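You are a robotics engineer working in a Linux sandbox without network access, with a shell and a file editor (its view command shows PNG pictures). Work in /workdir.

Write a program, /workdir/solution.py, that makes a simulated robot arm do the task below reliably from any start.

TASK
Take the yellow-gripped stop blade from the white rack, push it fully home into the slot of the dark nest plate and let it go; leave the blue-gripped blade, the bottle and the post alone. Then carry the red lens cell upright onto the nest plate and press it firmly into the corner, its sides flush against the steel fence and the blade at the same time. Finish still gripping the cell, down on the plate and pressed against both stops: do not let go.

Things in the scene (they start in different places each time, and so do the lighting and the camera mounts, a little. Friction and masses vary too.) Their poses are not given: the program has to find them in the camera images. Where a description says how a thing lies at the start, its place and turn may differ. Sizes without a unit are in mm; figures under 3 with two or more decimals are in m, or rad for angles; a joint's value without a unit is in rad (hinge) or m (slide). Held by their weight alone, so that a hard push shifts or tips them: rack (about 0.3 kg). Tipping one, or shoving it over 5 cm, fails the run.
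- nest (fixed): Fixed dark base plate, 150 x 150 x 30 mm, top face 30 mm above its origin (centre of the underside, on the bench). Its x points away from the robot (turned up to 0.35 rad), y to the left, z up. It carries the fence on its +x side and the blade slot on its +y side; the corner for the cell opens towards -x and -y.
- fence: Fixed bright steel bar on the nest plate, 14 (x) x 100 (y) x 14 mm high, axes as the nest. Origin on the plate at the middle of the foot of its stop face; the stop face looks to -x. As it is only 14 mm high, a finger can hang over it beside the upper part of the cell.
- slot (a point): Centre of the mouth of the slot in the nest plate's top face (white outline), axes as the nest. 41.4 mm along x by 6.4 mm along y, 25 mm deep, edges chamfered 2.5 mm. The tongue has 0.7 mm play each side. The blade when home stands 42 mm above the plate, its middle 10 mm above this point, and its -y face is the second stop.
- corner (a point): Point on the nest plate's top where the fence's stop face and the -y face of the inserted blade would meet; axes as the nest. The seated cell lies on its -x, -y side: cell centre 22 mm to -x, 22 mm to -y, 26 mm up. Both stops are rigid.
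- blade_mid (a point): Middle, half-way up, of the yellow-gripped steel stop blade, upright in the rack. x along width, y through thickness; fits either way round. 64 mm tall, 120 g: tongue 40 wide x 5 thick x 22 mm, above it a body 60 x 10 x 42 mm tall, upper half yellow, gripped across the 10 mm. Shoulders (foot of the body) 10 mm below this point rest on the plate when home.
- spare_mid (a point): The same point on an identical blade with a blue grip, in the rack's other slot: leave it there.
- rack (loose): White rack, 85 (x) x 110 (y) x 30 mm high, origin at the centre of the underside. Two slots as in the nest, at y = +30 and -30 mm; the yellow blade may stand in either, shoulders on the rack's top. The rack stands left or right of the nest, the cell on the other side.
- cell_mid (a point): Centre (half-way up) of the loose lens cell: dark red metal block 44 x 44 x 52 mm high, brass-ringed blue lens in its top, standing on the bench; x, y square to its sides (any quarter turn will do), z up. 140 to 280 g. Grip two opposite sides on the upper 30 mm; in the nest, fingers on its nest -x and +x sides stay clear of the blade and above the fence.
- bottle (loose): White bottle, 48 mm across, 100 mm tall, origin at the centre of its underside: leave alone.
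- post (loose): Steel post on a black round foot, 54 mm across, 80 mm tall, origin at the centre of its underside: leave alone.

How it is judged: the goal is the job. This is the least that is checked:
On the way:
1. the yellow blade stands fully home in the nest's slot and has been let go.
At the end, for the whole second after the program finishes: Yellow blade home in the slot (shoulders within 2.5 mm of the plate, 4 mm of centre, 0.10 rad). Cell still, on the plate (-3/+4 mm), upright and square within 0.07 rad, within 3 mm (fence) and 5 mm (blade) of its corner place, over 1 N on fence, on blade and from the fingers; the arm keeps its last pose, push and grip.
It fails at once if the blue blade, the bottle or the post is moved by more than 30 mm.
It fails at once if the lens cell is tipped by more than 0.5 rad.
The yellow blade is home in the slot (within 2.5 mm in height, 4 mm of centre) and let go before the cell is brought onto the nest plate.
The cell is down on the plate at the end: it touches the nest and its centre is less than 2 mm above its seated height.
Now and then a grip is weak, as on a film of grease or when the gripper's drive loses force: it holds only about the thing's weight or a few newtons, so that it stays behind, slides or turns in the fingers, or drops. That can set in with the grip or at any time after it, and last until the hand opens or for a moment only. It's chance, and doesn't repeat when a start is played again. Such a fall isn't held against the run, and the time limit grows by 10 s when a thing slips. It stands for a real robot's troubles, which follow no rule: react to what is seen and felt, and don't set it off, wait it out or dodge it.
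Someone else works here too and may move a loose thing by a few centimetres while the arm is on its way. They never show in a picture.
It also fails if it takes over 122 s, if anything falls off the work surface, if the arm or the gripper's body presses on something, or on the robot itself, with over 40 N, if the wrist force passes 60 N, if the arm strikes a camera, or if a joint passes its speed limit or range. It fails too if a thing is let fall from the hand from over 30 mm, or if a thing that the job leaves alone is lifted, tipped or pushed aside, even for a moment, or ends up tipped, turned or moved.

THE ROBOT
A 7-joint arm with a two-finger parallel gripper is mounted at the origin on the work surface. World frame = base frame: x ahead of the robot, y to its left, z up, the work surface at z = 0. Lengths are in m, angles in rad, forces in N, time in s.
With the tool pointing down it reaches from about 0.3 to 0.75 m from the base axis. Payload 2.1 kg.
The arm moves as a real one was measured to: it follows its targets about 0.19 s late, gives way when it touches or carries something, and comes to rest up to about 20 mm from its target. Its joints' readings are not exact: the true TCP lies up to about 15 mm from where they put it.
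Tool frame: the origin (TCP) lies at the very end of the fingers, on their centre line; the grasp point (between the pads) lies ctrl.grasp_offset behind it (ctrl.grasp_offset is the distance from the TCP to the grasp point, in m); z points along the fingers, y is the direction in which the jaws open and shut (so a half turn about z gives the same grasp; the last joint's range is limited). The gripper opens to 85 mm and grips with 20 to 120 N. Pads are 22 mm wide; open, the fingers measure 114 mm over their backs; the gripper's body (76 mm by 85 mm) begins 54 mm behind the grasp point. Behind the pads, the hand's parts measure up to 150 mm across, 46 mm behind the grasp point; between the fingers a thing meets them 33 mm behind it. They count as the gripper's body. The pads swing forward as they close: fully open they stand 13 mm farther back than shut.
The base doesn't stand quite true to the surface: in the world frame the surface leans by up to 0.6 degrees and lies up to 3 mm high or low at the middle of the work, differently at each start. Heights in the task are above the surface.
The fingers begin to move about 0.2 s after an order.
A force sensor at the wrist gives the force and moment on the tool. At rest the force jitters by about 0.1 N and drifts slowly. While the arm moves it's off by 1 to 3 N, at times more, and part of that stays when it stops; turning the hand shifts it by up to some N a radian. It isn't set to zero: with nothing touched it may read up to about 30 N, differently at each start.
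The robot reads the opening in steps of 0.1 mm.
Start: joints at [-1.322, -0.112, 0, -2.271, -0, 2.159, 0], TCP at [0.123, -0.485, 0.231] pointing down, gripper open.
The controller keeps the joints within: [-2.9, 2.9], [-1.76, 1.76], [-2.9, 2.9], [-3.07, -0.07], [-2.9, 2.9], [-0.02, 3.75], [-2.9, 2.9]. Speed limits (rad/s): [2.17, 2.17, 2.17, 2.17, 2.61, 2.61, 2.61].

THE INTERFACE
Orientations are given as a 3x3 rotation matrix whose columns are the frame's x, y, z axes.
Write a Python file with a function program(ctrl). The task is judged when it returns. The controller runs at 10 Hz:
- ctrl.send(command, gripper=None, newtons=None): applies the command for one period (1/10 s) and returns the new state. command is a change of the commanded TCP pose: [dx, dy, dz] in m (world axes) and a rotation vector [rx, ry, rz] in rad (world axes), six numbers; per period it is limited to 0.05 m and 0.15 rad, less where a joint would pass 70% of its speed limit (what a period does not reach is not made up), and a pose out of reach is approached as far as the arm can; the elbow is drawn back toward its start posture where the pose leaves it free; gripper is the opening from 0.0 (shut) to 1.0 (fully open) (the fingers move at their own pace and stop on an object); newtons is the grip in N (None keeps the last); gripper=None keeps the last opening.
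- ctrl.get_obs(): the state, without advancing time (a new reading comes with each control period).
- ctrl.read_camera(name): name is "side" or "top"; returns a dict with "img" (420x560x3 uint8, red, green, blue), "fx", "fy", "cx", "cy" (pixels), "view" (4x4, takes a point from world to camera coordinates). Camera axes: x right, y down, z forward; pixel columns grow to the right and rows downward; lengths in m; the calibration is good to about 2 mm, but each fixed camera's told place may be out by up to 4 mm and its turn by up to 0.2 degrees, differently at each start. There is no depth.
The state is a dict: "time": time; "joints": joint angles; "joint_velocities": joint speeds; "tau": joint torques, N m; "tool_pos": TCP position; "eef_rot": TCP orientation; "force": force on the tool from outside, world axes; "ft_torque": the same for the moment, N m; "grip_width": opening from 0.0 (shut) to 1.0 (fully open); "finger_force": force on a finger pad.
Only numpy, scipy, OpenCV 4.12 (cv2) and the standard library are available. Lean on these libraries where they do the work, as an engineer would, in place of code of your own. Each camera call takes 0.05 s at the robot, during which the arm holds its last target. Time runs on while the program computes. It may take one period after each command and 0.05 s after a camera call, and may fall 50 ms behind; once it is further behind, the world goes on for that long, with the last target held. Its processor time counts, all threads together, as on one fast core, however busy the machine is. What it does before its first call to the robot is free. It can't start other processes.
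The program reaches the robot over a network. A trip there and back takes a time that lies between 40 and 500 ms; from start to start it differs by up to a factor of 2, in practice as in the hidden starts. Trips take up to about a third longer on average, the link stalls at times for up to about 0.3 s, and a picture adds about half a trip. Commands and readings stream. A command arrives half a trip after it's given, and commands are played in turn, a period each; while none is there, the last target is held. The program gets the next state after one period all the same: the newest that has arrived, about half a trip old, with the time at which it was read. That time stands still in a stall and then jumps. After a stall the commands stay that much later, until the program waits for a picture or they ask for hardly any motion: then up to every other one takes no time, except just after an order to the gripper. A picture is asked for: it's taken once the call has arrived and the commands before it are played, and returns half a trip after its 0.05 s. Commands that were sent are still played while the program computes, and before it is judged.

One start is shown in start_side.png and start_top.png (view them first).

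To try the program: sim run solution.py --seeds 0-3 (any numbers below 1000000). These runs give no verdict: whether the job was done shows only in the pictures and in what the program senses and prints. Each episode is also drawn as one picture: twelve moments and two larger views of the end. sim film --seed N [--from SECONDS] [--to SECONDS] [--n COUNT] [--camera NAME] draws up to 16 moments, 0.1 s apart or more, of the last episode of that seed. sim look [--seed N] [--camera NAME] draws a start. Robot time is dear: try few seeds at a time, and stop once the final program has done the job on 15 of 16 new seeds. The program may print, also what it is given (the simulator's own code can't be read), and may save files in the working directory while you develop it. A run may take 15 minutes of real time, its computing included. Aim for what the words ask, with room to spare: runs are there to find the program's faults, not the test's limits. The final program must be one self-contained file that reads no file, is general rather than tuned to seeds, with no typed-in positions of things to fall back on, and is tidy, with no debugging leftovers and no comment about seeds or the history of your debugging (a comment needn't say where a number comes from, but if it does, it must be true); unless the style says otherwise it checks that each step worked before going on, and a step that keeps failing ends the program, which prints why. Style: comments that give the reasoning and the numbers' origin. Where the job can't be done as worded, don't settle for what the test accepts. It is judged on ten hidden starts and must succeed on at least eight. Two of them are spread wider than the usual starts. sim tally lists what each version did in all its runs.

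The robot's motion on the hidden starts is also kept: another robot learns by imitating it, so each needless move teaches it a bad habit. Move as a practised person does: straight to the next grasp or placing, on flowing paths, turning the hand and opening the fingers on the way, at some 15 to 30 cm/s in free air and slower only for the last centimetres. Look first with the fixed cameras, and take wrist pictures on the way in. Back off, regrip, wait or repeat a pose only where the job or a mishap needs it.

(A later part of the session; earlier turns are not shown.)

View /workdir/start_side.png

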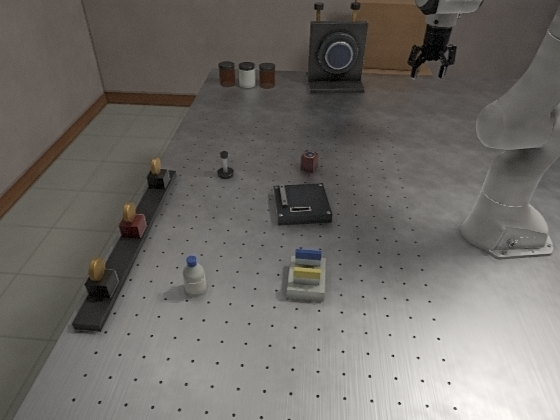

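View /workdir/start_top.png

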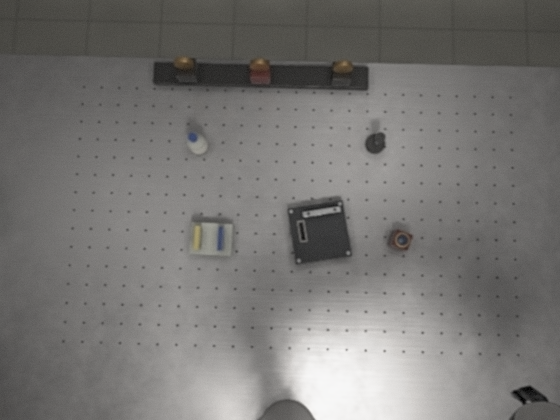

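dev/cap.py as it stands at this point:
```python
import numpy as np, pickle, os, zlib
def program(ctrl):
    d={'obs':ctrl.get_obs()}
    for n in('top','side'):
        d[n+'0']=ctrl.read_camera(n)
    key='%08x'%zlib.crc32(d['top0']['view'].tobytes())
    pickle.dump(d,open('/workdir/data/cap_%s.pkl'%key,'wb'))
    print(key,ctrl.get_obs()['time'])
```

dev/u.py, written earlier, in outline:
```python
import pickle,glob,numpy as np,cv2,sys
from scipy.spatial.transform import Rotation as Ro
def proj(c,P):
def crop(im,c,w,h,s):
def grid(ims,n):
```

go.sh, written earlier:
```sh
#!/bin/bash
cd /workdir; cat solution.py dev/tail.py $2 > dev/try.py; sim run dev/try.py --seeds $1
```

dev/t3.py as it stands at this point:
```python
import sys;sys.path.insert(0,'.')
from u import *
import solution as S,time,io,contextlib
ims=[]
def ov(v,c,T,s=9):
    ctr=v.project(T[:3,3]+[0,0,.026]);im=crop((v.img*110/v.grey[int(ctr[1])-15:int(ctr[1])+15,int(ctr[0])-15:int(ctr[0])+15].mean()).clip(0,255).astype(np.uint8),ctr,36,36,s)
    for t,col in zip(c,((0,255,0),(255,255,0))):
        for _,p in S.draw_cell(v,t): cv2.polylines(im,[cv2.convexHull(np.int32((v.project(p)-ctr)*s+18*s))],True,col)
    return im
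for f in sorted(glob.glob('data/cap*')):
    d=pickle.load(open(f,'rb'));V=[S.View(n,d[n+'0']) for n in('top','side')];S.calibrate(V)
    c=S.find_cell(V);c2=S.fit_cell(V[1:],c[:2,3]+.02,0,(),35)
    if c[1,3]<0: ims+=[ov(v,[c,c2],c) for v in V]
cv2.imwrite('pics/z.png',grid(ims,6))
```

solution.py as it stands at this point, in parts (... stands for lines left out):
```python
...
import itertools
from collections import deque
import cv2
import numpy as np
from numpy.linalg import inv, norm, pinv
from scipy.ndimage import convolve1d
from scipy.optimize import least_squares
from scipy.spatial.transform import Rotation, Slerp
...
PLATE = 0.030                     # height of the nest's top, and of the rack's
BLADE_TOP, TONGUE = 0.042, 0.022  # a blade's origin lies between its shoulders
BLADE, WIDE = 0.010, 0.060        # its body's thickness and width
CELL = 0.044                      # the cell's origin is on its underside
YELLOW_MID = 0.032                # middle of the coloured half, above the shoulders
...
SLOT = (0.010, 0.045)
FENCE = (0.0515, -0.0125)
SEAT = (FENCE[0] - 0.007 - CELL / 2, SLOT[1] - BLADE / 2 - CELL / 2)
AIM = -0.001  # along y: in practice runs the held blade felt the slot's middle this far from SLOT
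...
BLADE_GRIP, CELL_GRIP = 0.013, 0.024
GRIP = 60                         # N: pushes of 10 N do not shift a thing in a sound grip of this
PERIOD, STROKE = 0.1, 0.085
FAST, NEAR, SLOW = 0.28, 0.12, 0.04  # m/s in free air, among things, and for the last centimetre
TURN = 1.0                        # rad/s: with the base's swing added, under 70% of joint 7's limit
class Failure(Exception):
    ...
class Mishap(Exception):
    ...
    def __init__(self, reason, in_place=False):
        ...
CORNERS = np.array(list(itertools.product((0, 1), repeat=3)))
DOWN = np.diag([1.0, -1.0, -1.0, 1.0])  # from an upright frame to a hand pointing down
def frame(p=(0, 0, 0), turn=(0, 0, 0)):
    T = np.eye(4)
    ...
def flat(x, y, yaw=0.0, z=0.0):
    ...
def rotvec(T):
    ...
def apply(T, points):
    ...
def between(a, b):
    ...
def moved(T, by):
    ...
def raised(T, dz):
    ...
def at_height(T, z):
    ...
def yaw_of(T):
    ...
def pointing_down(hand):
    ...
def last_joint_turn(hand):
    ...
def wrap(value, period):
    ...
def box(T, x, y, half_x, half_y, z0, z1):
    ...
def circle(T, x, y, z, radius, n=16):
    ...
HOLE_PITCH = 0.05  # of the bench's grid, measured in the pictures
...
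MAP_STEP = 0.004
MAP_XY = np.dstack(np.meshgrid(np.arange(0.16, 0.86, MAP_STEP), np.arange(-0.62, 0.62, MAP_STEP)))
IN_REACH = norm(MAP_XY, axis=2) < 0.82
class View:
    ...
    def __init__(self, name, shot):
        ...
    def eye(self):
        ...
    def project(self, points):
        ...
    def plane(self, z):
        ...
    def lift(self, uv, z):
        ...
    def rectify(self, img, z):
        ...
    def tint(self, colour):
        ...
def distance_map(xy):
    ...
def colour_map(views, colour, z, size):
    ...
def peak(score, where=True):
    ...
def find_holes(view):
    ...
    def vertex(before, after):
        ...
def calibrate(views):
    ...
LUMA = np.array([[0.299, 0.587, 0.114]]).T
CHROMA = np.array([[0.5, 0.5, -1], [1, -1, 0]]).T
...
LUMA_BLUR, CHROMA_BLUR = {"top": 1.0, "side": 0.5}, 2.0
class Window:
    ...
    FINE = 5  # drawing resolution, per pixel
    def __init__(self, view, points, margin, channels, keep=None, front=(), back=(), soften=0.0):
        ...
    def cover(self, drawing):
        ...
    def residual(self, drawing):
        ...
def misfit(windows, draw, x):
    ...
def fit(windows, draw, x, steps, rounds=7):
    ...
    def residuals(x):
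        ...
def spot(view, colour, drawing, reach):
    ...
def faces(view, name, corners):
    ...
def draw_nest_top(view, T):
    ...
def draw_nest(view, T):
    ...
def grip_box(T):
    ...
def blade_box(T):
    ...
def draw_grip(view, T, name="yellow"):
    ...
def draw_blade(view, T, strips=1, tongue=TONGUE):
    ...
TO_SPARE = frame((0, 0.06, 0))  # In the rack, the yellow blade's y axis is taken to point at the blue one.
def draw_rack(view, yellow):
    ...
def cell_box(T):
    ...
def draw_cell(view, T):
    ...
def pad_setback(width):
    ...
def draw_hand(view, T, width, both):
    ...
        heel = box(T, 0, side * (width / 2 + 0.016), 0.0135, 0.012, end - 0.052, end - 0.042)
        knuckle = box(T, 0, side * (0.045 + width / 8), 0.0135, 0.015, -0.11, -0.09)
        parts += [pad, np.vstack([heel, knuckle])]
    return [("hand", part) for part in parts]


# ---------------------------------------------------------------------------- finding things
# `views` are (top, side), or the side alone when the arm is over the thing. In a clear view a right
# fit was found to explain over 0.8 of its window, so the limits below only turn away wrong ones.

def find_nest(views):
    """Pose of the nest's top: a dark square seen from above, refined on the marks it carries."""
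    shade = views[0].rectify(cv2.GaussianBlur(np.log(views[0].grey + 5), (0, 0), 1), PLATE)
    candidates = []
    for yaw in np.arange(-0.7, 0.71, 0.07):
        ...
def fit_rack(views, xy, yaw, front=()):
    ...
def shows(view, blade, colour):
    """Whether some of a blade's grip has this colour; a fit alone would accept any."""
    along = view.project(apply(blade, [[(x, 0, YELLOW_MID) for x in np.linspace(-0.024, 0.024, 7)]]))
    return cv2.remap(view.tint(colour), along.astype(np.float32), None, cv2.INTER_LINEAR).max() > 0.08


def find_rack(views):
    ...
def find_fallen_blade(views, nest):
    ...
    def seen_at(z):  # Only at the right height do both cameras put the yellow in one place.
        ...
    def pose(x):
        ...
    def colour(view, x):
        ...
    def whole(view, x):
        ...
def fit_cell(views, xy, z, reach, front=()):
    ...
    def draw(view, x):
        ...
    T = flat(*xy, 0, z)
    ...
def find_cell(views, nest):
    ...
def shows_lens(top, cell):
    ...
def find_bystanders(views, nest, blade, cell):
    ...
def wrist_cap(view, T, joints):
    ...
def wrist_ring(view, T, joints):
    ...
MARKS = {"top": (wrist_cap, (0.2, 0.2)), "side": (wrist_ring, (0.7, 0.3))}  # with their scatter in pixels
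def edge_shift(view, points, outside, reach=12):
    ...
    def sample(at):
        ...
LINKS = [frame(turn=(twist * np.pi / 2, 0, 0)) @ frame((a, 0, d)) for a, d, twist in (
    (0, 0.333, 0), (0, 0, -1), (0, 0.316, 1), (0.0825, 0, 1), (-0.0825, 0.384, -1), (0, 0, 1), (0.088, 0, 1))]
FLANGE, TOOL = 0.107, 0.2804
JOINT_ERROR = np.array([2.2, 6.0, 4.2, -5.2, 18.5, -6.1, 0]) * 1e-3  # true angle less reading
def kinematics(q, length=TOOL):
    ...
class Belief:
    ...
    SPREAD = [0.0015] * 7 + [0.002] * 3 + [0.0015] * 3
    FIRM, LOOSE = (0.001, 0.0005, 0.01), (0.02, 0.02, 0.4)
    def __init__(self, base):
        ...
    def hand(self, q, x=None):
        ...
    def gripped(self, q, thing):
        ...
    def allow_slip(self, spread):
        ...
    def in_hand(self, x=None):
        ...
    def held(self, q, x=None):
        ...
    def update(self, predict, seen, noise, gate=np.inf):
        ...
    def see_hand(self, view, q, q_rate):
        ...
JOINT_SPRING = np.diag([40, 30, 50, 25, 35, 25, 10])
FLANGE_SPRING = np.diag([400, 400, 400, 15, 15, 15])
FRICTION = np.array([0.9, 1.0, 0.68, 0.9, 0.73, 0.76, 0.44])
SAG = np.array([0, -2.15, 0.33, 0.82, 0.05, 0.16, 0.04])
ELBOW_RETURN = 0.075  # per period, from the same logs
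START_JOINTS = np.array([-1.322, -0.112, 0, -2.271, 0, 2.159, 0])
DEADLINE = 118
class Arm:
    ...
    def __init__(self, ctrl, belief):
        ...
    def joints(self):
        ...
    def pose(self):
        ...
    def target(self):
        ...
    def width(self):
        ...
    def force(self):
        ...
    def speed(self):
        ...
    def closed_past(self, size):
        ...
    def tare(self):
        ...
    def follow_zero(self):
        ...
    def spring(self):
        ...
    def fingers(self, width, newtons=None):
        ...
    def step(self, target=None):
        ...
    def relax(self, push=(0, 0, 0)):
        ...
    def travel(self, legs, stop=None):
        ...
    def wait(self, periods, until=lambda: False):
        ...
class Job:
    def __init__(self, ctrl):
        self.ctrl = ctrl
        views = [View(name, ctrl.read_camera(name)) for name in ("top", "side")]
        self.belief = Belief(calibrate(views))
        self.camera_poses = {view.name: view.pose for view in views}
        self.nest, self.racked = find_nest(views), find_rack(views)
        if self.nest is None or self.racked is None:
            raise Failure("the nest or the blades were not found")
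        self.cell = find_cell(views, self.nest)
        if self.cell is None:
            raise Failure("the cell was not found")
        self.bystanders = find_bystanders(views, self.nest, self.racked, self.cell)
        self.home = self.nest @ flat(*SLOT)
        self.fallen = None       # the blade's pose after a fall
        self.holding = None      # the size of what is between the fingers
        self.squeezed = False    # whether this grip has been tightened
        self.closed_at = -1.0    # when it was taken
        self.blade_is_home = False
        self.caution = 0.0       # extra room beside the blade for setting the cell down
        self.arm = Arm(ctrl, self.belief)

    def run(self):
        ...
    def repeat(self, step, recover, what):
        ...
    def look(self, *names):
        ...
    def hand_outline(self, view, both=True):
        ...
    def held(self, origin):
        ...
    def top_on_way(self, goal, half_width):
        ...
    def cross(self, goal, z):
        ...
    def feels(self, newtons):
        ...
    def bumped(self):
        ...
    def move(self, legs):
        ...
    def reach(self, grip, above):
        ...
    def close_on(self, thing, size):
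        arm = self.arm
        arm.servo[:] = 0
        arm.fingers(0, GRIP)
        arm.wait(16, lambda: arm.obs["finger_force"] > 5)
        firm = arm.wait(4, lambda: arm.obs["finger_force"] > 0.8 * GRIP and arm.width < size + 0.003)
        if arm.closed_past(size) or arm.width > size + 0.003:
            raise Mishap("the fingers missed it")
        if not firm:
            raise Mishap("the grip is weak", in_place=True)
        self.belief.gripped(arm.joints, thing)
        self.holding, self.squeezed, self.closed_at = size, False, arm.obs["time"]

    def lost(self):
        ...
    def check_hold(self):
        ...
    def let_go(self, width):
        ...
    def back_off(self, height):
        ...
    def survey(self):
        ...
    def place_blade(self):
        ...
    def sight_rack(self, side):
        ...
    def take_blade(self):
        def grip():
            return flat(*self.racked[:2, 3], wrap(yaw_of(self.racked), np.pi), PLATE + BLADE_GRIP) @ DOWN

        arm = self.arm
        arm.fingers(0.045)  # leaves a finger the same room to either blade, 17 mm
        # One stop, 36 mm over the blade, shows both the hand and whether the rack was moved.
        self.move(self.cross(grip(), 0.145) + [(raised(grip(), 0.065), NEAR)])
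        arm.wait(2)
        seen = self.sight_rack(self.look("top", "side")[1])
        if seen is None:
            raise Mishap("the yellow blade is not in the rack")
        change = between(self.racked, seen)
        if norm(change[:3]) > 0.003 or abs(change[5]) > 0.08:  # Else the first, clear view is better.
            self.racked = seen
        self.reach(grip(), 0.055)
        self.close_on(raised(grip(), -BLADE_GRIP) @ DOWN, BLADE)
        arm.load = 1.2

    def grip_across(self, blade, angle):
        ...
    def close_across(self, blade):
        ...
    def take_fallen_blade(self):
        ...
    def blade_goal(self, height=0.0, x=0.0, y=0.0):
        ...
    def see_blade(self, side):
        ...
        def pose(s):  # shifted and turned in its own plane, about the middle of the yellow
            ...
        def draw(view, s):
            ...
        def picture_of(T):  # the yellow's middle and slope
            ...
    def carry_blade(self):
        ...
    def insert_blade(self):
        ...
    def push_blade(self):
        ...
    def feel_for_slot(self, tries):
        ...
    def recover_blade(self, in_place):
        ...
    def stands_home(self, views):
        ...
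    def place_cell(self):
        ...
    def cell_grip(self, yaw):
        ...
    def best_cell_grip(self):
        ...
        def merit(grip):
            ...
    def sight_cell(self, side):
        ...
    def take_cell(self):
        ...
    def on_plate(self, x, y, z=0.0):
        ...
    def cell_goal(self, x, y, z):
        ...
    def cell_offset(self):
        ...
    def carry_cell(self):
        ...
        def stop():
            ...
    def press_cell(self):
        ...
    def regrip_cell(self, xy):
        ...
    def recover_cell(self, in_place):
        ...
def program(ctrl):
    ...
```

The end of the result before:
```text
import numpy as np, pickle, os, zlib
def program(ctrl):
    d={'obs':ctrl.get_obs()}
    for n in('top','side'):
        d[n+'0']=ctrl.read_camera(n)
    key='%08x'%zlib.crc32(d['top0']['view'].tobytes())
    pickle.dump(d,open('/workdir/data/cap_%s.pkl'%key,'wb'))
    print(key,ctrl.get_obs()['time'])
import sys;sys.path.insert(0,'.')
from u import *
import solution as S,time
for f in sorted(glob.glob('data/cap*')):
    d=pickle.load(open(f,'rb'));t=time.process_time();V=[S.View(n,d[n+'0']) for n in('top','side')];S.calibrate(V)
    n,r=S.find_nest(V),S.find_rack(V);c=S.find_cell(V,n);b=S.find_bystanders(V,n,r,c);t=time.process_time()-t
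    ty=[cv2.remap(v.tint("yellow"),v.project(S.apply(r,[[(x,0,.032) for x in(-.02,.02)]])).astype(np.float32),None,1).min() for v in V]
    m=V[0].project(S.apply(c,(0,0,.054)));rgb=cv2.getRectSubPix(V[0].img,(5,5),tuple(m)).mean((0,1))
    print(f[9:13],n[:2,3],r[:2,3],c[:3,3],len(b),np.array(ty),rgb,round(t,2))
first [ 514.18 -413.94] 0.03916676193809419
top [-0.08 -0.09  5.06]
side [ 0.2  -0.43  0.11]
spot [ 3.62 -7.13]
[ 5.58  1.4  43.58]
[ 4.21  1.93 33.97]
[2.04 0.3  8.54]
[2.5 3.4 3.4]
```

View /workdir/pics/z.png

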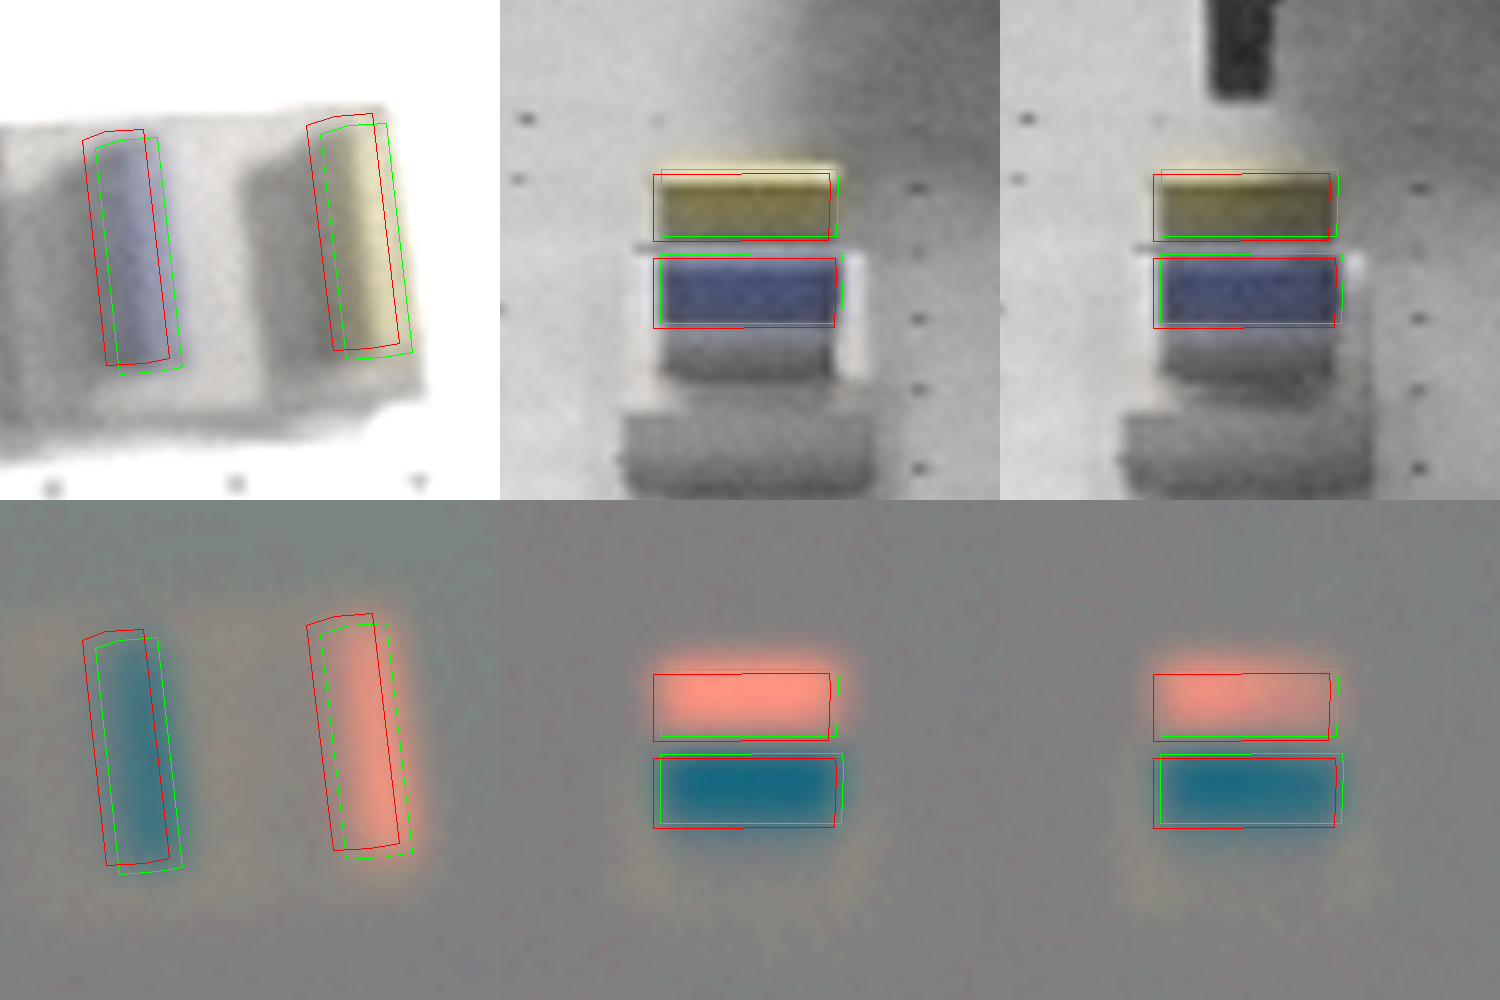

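```bash
cd /workdir && python3 - <<'E'
s=open('solution.py').read()
def R(a,b):
    global s
    assert s.count(a)==1,a
    s=s.replace(a,b)
R('''        change = between(self.racked, seen)
        if norm(change[:3]) > 0.003 or abs(change[5]) > 0.08:  # Else the first, clear view is better.
            self.racked = seen
        self.reach(grip(), 0.055)
        self.close_on(raised(grip(), -BLADE_GRIP) @ DOWN, BLADE)
''','''        # The hand's shadow can put this sighting 5 mm out, so it counts only for a larger change.
        change = between(self.racked, seen)
        if norm(change[:3]) > 0.009 or abs(change[5]) > 0.12:
            self.racked, self.rack_doubt = seen, 0.004
        self.reach(grip(), 0.055)
        self.close_on(raised(grip(), -BLADE_GRIP) @ DOWN, BLADE)
        self.belief.allow_slip((self.rack_doubt, *Belief.FIRM[1:]))
''')
R('''        self.fallen = None       #''','''        self.rack_doubt = 0.001  # how well the blade's place along the pads is known
        self.fallen = None       #''')
R('''        arm.wait(16, lambda: arm.obs["finger_force"] > 5)
        firm = arm.wait(4, lambda: arm.obs["finger_force"] > 0.8 * GRIP and arm.width < size + 0.003)
        if arm.closed_past(size) or arm.width > size + 0.003:
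            raise''','''        closed = arm.wait(20, lambda: arm.width < size + 0.003)
        firm = closed and arm.wait(6, lambda: arm.obs["finger_force"] > 0.8 * GRIP)  # outlasts a link stall
        if not closed or arm.closed_past(size):
            raise''')
open('solution.py','w').write(s)
E
mkdir -p data/old && mv data/cap_* data/old/ ; sim run dev/cap.py --seeds 200-231 | grep -v -e peaks -e printed -e drawn | paste - - | cut -c1-90
```

```text
seed 200: ran (2.03 s)	    12e08834 0.6167
seed 201: ran (2.02 s)	    495ca594 0.6083
seed 202: ran (2.12 s)	    d201d513 0.6917
seed 203: ran (2.14 s)	    608fe461 0.725
seed 204: ran (2.27 s)	    2485f7a5 0.8
seed 205: ran (2.13 s)	    02058fd9 0.7083
seed 206: ran (2.37 s)	    029262cf 0.9083
seed 207: ran (2.02 s)	    ac48eabc 0.6083
seed 208: ran (1.99 s)	    f202d4e6 0.6
seed 209: ran (2.0 s)	    74298515 0.6
seed 210: ran (2.1 s)	    28b7ef21 0.5667
seed 211: ran (2.07 s)	    1ab3104d 0.6667
seed 212: ran (2.58 s)	    50dd768a 1.1083
seed 213: ran (2.26 s)	    134aaaaf 0.8083
seed 214: ran (2.03 s)	    822a5da4 0.625
seed 215: ran (2.38 s)	    d44613e8 0.9167
seed 216: ran (2.3 s)	    1566cc20 0.8667
seed 217: ran (2.09 s)	    89346f5b 0.6667
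seed 218: ran (2.42 s)	    3202cdc7 0.9583
seed 219: ran (2.38 s)	    3871ec38 0.7667
seed 220: ran (2.02 s)	    5debc967 0.625
seed 221: ran (2.21 s)	    747fa9d7 0.7667
seed 222: ran (2.14 s)	    43fde56d 0.7083
seed 223: ran (2.08 s)	    5c790b5a 0.6583
seed 224: ran (2.34 s)	    383a0614 0.8333
seed 225: ran (2.15 s)	    9ca21da8 0.7333
seed 226: ran (2.12 s)	    e6dfb8f2 0.6917
seed 227: ran (2.34 s)	    f2c20fec 0.8667
seed 228: ran (2.1 s)	    1ec83a7d 0.6917
seed 229: ran (2.16 s)	    52b80974 0.7417
seed 230: ran (2.03 s)	    989e922c 0.65
seed 231: ran (2.27 s)	    3e3519e8 0.8083
32 run
```

```bash
cd /workdir && cat > dev/t3.py <<'E'
import sys;sys.path.insert(0,'.')
from u import *
import solution as S,time
Q=[];f=S.fit
def g(w,d,*a,**k):
    r=f(w,d,*a,**k);Q.append([round(float(1-x.residual(d(x.view,r[0])).var()/(x.residual([]).var()+1e-6)),2) for x in w]);return r
S.fit=g
sets=[(fn[9:13],(lambda d:[S.View(n,d[n+'0']) for n in('top','side')])(pickle.load(open(fn,'rb')))) for fn in sorted(glob.glob('data/cap*'))]
L=pickle.load(open(glob.glob('data/run_1e88*')[0],'rb'));sets.append(('1e88',[S.View(n,r) for n,r,_,_ in L['pics'][:2]]))
ims=[]
for key,V in sets:
    Q.clear();S.calibrate(V)
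    n,r=S.find_nest(V),S.find_rack(V);c=S.find_cell(V,n) if n is not None else None
    if any(x is None for x in(n,r,c)): print(key,'FAIL',[x is None for x in(n,r,c)],Q);ims+=[cv2.resize(v.img.clip(0,255).astype(np.uint8)[...,::-1],(300,225)) for v in V];continue
    b=S.find_bystanders(V,n,r,c)
    red=S.colour_map(V,'red',.025,.016);xy,p1=S.peak(red);_,p2=S.peak(red,S.distance_map(xy)>.09)
    ye=S.colour_map(V,'yellow',.062,.008);xy,y1=S.peak(ye);_,y2=S.peak(ye,S.distance_map(xy)>.06)
    sh=[float(cv2.remap(V[1].tint(col),V[1].project(S.apply(T,[[(x,0,.032) for x in(-.02,0,.02)]])).astype(np.float32),None,1).max()) for T,col in((r,'yellow'),(r@S.TO_SPARE,'blue'))]
    print(key,*[np.array([*T[:2,3],S.yaw_of(T)]) for T in(n,r,c)],len(b),Q[1:],'red',np.array([p1,p2]),'yel',np.array([y1,y2]),np.array(sh),S.shows_lens(V[0],c))
    for v in V:
        im=v.img.clip(0,255).astype(np.uint8)[...,::-1].copy()
        for P in(S.box(n,0,0,.075,.075,0,0),S.grip_box(r),S.cell_box(c),*[S.circle(np.eye(4),*xy,0,rad) for xy,rad,_ in b]): cv2.polylines(im,[cv2.convexHull(np.int32(v.project(P)))],True,(0,255,0))
        cv2.putText(im,key,(5,25),0,1,(0,0,255),2);ims.append(cv2.resize(im,(300,225),interpolation=cv2.INTER_AREA))
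cv2.imwrite('pics/z.png',grid(ims,8))
E
python3 dev/t3.py
```

View /workdir/pics/z.png

```text
0205 [ 0.56  0.02 -0.22] [ 0.48  0.26 -0.24] [ 0.49 -0.13  0.75] 2 [[0.85, 0.85], [0.98, 0.99], [0.98, 0.96, 0.61, 0.73]] red [0.14 0.01] yel [0.19 0.01] [0.33 0.31] True
0292 [ 0.48 -0.01 -0.13] [ 0.43 -0.28  0.21] [ 0.5   0.3  -0.08] 2 [[0.85, 0.82], [0.96, 0.98], [0.98, 0.96, 0.83, 0.74]] red [0.06 0.  ] yel [0.15 0.01] [0.23 0.29] True
12e0 [ 0.62  0.07 -0.23] [0.58 0.36 3.06] [ 0.45 -0.34  0.16] 2 [[0.89, 0.91], [0.99, 1.0], [0.98, 0.96, 0.78, 0.82]] red [0.13 0.02] yel [0.22 0.01] [0.35 0.32] True
134a [ 0.58  0.03 -0.07] [ 0.51  0.28 -0.25] [ 0.44 -0.25  1.02] 2 [[0.92, 0.85], [0.96, 0.99], [0.99, 0.97, 0.62, 0.73]] red [0.13 0.01] yel [0.19 0.02] [0.29 0.29] True
1566 [0.63 0.13 0.07] [ 0.51 -0.21 -0.02] [0.43 0.28 0.1 ] 2 [[0.87, 0.75], [0.99, 1.0], [0.99, 0.96, 0.64, 0.86]] red [0.1 0. ] yel [0.19 0.02] [0.27 0.33] True
1ab3 [0.52 0.02 0.11] [ 0.47  0.36 -3.1 ] [ 0.4  -0.33  1.4 ] 2 [[0.85, 0.79], [0.99, 1.0], [0.98, 0.97, 0.7, 0.68]] red [0.1  0.02] yel [0.17 0.01] [0.28 0.31] True
1ec8 [ 0.53 -0.11 -0.15] [ 0.5   0.19 -2.87] [ 0.46 -0.36  1.34] 2 [[0.91, 0.9], [0.98, 1.0], [0.97, 0.96, 0.85, 0.83]] red [0.09 0.01] yel [0.17 0.01] [0.26 0.28] True
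2485 [ 0.54  0.14 -0.2 ] [ 0.44  0.34 -0.13] [ 0.59 -0.24  0.46] 2 [[0.9, 0.89], [0.98, 1.0], [0.98, 0.97, 0.75, 0.77]] red [0.12 0.01] yel [0.18 0.01] [0.3  0.34] True
28b7 [ 0.51 -0.09  0.08] [ 0.49 -0.4  -0.02] [ 0.53  0.32 -0.06] 2 [[0.87, 0.74], [0.99, 0.99], [0.97, 0.96, 0.8, 0.82]] red [ 0.06 -0.  ] yel [0.23 0.02] [0.33 0.31] True
3202 [ 0.54 -0.    0.1 ] [ 0.49 -0.32 -0.21] [0.53 0.31 0.37] 2 [[0.84, 0.83], [0.98, 1.0], [0.99, 0.96, 0.68, 0.85]] red [0.1  0.01] yel [0.24 0.02] [0.34 0.33] True
383a [ 0.51 -0.11 -0.28] [0.51 0.16 0.25] [ 0.41 -0.36  1.39] 2 [[0.85, 0.82], [0.96, 0.99], [0.98, 0.96, 0.66, 0.79]] red [0.13 0.02] yel [0.15 0.01] [0.28 0.3 ] True
3871 [0.66 0.05 0.34] [ 0.64 -0.19  2.94] [0.52 0.24 1.32] 2 [[0.9, 0.85], [0.97, 0.99], [0.96, 0.95, 0.88, 0.79]] red [0.07 0.  ] yel [0.22 0.02] [0.32 0.29] True
3e35 [ 0.64  0.01 -0.09] [ 0.63 -0.34 -0.21] [0.41 0.38 0.43] 2 [[0.82, 0.78], [0.97, 1.0], [0.98, 0.95, 0.82, 0.8]] red [0.08 0.  ] yel [0.19 0.02] [0.29 0.33] True
43fd [0.43 0.03 0.26] [0.44 0.24 0.02] [ 0.42 -0.38  0.72] 2 [[0.87, 0.87], [0.99, 1.0], [0.98, 0.97, 0.72, 0.84]] red [0.15 0.02] yel [0.19 0.01] [0.33 0.35] True
495c [0.6  0.   0.06] [0.55 0.24 0.03] [ 0.61 -0.31  0.3 ] 2 [[0.92, 0.84], [0.99, 1.0], [0.96, 0.97, 0.8, 0.82]] red [0.07 0.  ] yel [0.18 0.01] [0.25 0.24] True
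50dd [ 0.57 -0.09  0.2 ] [ 0.5  -0.36  0.08] [0.45 0.13 0.99] 2 [[0.82, 0.8], [0.98, 1.0], [0.99, 0.93, 0.39, 0.67]] red [0.11 0.01] yel [0.23 0.02] [0.31 0.34] True
52b8 [ 0.65  0.05 -0.14] [0.6  0.31 3.04] [ 0.61 -0.14  0.28] 2 [[0.87, 0.89], [0.98, 0.99], [0.99, 0.97, 0.69, 0.8]] red [0.13 0.  ] yel [0.19 0.01] [0.29 0.35] True
5c79 [ 0.47 -0.12 -0.13] [ 0.39 -0.34 -3.05] [0.6  0.27 0.27] 2 [[0.85, 0.82], [0.99, 1.0], [0.99, 0.96, 0.77, 0.88]] red [0.09 0.  ] yel [0.22 0.02] [0.3  0.32] True
5deb [ 0.59 -0.12  0.29] [ 0.57 -0.41  0.27] [0.54 0.31 1.41] 2 [[0.88, 0.9], [0.95, 1.0], [0.98, 0.96, 0.92, 0.8]] red [0.08 0.  ] yel [0.15 0.  ] [0.26 0.42] True
608f [ 0.58  0.04 -0.19] [ 0.51  0.31 -0.03] [ 0.46 -0.19  1.28] 2 [[0.9, 0.82], [0.98, 0.99], [0.97, 0.98, 0.73, 0.7]] red [0.11 0.02] yel [0.25 0.01] [0.37 0.35] True
7429 [ 0.57 -0.05 -0.34] [ 0.5  -0.3  -3.02] [0.51 0.25 0.24] 2 [[0.92, 0.87], [0.98, 1.0], [0.98, 0.95, 0.82, 0.76]] red [0.06 0.  ] yel [0.21 0.02] [0.29 0.31] True
747f [ 0.56 -0.13  0.12] [ 0.5   0.15 -0.17] [ 0.41 -0.19  0.8 ] 2 [[0.88, 0.73], [0.99, 0.99], [0.98, 0.97, 0.73, 0.79]] red [0.15 0.02] yel [0.18 0.01] [0.31 0.3 ] True
822a [0.44 0.1  0.28] [ 0.42 -0.13  2.86] [0.41 0.27 0.46] 2 [[0.86, 0.87], [0.92, 0.97], [0.95, 0.94, 0.76, 0.75]] red [0.03 0.  ] yel [0.11 0.01] [0.11 0.11] True
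8934 [ 0.61 -0.05  0.11] [ 0.59 -0.33 -3.02] [0.52 0.35 0.37] 2 [[0.91, 0.85], [0.99, 1.0], [0.98, 0.96, 0.88, 0.68]] red [0.08 0.  ] yel [0.17 0.01] [0.3  0.35] True
989e [ 0.54 -0.05  0.35] [ 0.52 -0.33  0.24] [0.38 0.35 1.1 ] 2 [[0.89, 0.82], [0.98, 0.98], [0.97, 0.96, 0.85, 0.64]] red [0.04 0.  ] yel [0.14 0.02] [0.14 0.17] True
9ca2 [ 0.52  0.01 -0.19] [ 0.49  0.33 -3.  ] [ 0.5  -0.19  0.41] 2 [[0.9, 0.86], [0.98, 1.0], [0.99, 0.95, 0.7, 0.82]] red [0.12 0.01] yel [0.21 0.01] [0.34 0.35] True
ac48 [0.59 0.1  0.05] [ 0.58 -0.12  3.01] [0.58 0.23 1.32] 2 [[0.88, 0.84], [0.98, 1.0], [0.97, 0.96, 0.39, 0.77]] red [ 0.07 -0.  ] yel [0.19 0.01] [0.27 0.29] True
d201 [0.48 0.11 0.13] [ 0.43 -0.16  0.2 ] [0.54 0.29 1.17] 2 [[0.79, 0.82], [0.96, 1.0], [0.98, 0.95, 0.8, 0.82]] red [ 0.1 -0. ] yel [0.23 0.01] [0.34 0.34] True
d446 [ 0.51 -0.11  0.24] [ 0.45  0.2  -3.09] [ 0.47 -0.35  0.81] 2 [[0.85, 0.8], [0.99, 1.0], [0.98, 0.96, 0.57, 0.84]] red [0.13 0.03] yel [0.14 0.02] [0.21 0.32] True
e6df [0.55 0.08 0.24] [ 0.5   0.29 -0.26] [ 0.45 -0.27  1.23] 2 [[0.84, 0.88], [0.99, 1.0], [0.97, 0.96, 0.79, 0.83]] red [0.1 0. ] yel [0.17 0.01] [0.32 0.37] True
f202 [0.49 0.04 0.03] [ 0.41 -0.29  0.25] [0.49 0.35 0.18] 2 [[0.87, 0.83], [0.98, 0.99], [0.99, 0.96, 0.87, 0.73]] red [0.1  0.01] yel [0.22 0.01] [0.33 0.34] True
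f2c2 [ 0.44  0.03 -0.09] [ 0.36 -0.23 -2.86] [0.64 0.17 1.14] 2 [[0.89, 0.85], [0.97, 0.99], [0.97, 0.97, 0.81, 0.83]] red [0.07 0.01] yel [0.2  0.01] [0.31 0.3 ] True
1e88 [ 0.48 -0.09 -0.14] [ 0.51 -0.41  0.04] [0.61 0.22 0.46] 2 [[0.9, 0.87], [0.96, 0.99], [0.98, 0.95, 0.93, 0.82]] red [0.02 0.  ] yel [0.16 0.01] [0.25 0.24] True
```

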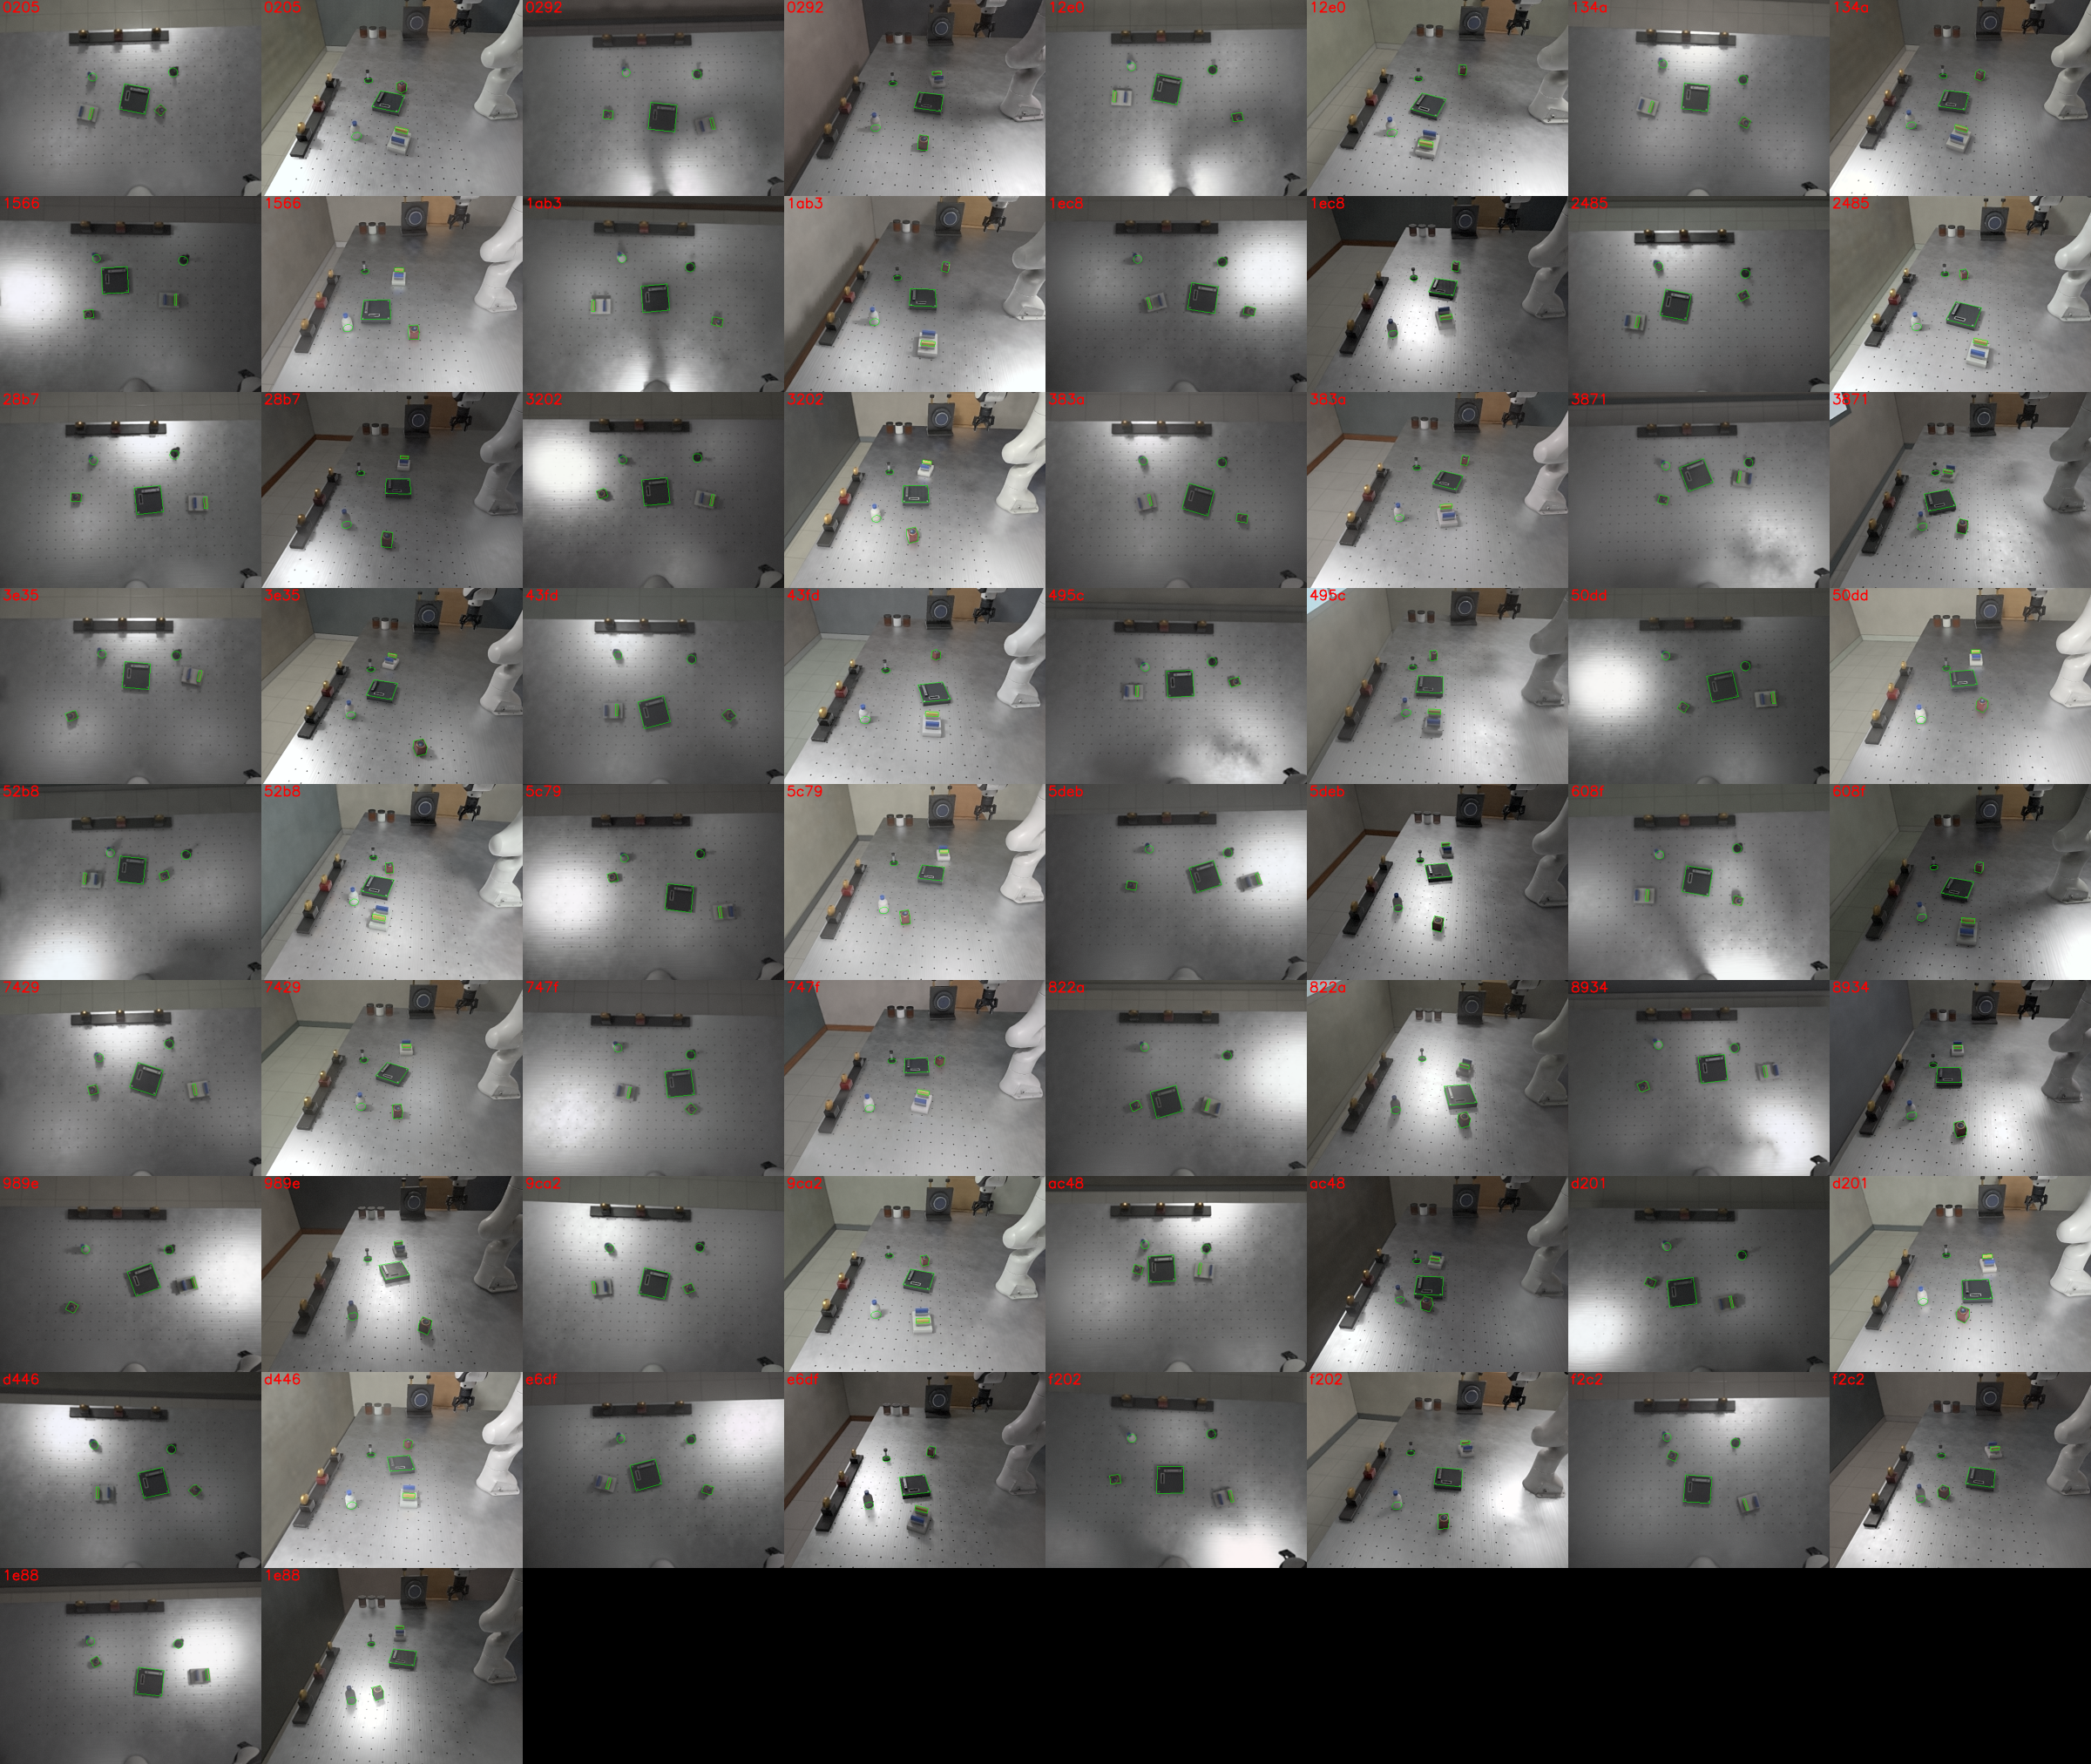

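```bash
cd /workdir && python3 - <<'E'
s=open('solution.py').read()
def R(a,b):
    global s
    assert s.count(a)==1,a
    s=s.replace(a,b)
R('''    return cv2.remap(view.tint(colour), along.astype(np.float32), None, cv2.INTER_LINEAR).max() > 0.08
''','''    tint = cv2.remap(view.tint(colour), along.astype(np.float32), None, cv2.INTER_LINEAR)
    return tint.max() > 0.05  # Glare leaves a grip about 0.1; grey things have up to 0.02.
''')
R('''In a clear view a right
# fit was found to explain over 0.8 of its window, so the limits below only turn away wrong ones.''','''In a clear view a right
# fit explains about 0.8 of its window or more, so the limits below only turn away wrong ones.''')
open('solution.py','w').write(s)
E
dev/go.sh 214,230,207,221
```

```text
seed 214: ran (35.89 s, 0.64 s of it while the program computed)
  peaks (forces smoothed over 0.04 s; joint_speed as a share of its limit): {'wrist_N': 17.47, 'joint_speed': 0.47}; upsets: ['cell was moved 24 mm at 8.8 s']
  printed:
      4.6 sight_rack [ 0.2  1.4 -2.3] F [-0.3 -0.7 -0.1] ff 0
      6.8 close_on [1.5 0.2 0.5 0.6 2.3 1.9] F [ 0.  -0.2 -1.1] ff 60
      10.3 see_blade [ 0.1 -1.  40.1] slip [0. 0. 0.] F [-0.  -0.7  0.3] ff 60
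      14.2 see_blade [-2.4 -0.5 -0.2] slip [0. 0. 0.] F [-1.2 -0.   7.3] ff 61
      16.8 sight_cell [ 14.  -18.9] F [ 0.2 -0.2 -0.5] ff 0
      19.0 close_on [0.9 0.7 0.8 1.7 1.3 1.1] F [ 1.1  1.2 -2.5] ff 58
      22.4 carry_cell [-11.4  -6.2   0. ] F [-6.  -1.5 20.1] ff 59
      25.1 press_cell False [-5.6  1.9  0.8] tilt [ -3.   14.7 -10.2] F [-12.8  -9.2   9.9] ff 54
    25.1 s: the cell shifted in the fingers, taking a new hold
      27.7 close_on [-2.1 -0.3  1.5 -1.1  6.1  0.5] F [-2.6  0.3 -2.1] ff 64
      29.1 press_cell False [-2.3  6.5 -0.4] tilt [-1.7  8.2  0.9] F [-3.8 -7.2  2.4] ff 64
    29.1 s: the cell shifted in the fingers, taking a new hold
      31.7 close_on [-2.  -2.5  0.5 -1.5  6.7 -2.4] F [ 0.3 -0.2 -2.4] ff 65
      34.1 press_cell True [-1.8  0.7  0.1] tilt [-1.1  5.2 -1.8] F [-11.6  -9.1   6.7] ff 66
    Done: the blade is home, and the hand holds the cell with 12 N toward the fence, 9 N toward the blade and 7 N down.
    KEY 822a5da4
seed 230: ran (27.42 s, 1.12 s of it while the program computed)
  peaks (forces smoothed over 0.04 s; joint_speed as a share of its limit): {'wrist_N': 17.6, 'joint_speed': 0.44}
  printed:
      4.4 sight_rack [1.5 3.2 5.3] F [-0.3  0.1  0.1] ff 0
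      6.6 close_on [ 0.2  1.2 -1.7  2.7  1.3  0.7] F [ 0.3 -0.2 -1.5] ff 60
      10.3 see_blade [ 0.5 -2.1 41.2] slip [-0.3 -0.2  0.6] F [-0.3 -0.8 -0.4] ff 60
      13.8 see_blade [-1.2  0.5 -0.5] slip [-0.1 -0.5 -0. ] F [-1.4  0.8  9.4] ff 61
      17.5 sight_cell [0.1 0.3] F [-0.4 -0.8 -0.1] ff 0
      19.5 close_on [ 1.3  0.8  1.7  0.2  0.  -0.5] F [ 0.2  0.3 -1.2] ff 64
      23.0 carry_cell [-9.9 -4.7 -0.7] F [-1.1  0.2  4.1] ff 64
      25.6 press_cell True [-2.2  5.  -0.7] tilt [ 2.7 13.9 -2.4] F [-13.3  -7.7  11.4] ff 65
    Done: the blade is home, and the hand holds the cell with 13 N toward the fence, 8 N toward the blade and 11 N down.
    KEY 989e922c
seed 207: ran (26.45 s, 0.64 s of it while the program computed)
  peaks (forces smoothed over 0.04 s; joint_speed as a share of its limit): {'wrist_N': 15.98, 'joint_speed': 0.34}; upsets: ['cell was moved 16 mm at 8.7 s']
  printed:
      5.0 sight_rack [ 0.1 -0.1 10.8] F [-0.4 -0.2 -0.2] ff 0
      7.1 close_on [ 0.6  0.  -0.5  0.1  0.4  0.3] F [-0.1  0.2 -1.5] ff 60
      10.7 see_blade [ 0.3 -1.7 39.5] slip [ 0.   0.1 -0. ] F [ 0.1 -0.5 -0.4] ff 60
      13.6 see_blade [-0.5 -1.3 -0.8] slip [ 0.4  0.1 -0.7] F [-2.  -0.5  9.4] ff 61
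      17.1 sight_cell [16.2  2.3] F [ 0.2 -0.3  0. ] ff 0
      19.2 close_on [ 1.6  0.8  0.6  2.9 -0.7 -1. ] F [ 0.5 -0.   0.1] ff 59
      21.9 carry_cell [-6.4 -5.9 -0.9] F [-0.4  0.1  1.9] ff 59
      24.6 press_cell True [-1.9  1.  -0.5] tilt [ 0.   7.3 10.7] F [-10.6 -10.9   6.4] ff 57
    Done: the blade is home, and the hand holds the cell with 11 N toward the fence, 11 N toward the blade and 6 N down.
    KEY ac48eabc
seed 221: ran (28.83 s, 0.69 s of it while the program computed)
  peaks (forces smoothed over 0.04 s; joint_speed as a share of its limit): {'wrist_N': 13.58, 'joint_speed': 0.46}; upsets: ['cell was moved 17 mm at 2.8 s']
  printed:
      5.8 sight_rack [-0.4  0.3  3.8] F [-0.1 -0.6 -0.5] ff 0
      8.1 close_on [ 0.6 -0.5 -0.9 -1.9  3.4 -0.3] F [ 1.5  3.  -1.5] ff 62
      11.8 see_blade [-1.5 -0.3 38.8] slip [ 0.1 -0.  -0.1] F [0.  0.4 0. ] ff 62
      15.8 see_blade [-0.3 -0.1 -0.1] slip [ 0.1  0.  -0.1] F [-1.2  0.6  8.6] ff 63
      19.1 sight_cell [13.6 10.8] F [-0.1  0.4 -0.1] ff 0
      21.5 close_on [ 2.4 -1.   2.1 -0.7  1.3 -1.9] F [ 1.  -0.7 -1.9] ff 64
      24.0 carry_cell [-5.8 -6.2 -0.7] F [-0.9 -0.2  1.6] ff 64
      26.8 press_cell True [-0.5  2.2 -0.7] tilt [-2.5  5.1 -0. ] F [-10.4  -8.2   6.5] ff 65
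    Done: the blade is home, and the hand holds the cell with 10 N toward the fence, 8 N toward the blade and 7 N down.
    KEY 747fa9d7
seed 207 drawn, picture: /workdir/pics/film_85_207.png
seed 214 drawn, picture: /workdir/pics/film_85_214.png
seed 221 drawn, picture: /workdir/pics/film_85_221.png
seed 230 drawn, picture: /workdir/pics/film_85_230.png
4 run
```

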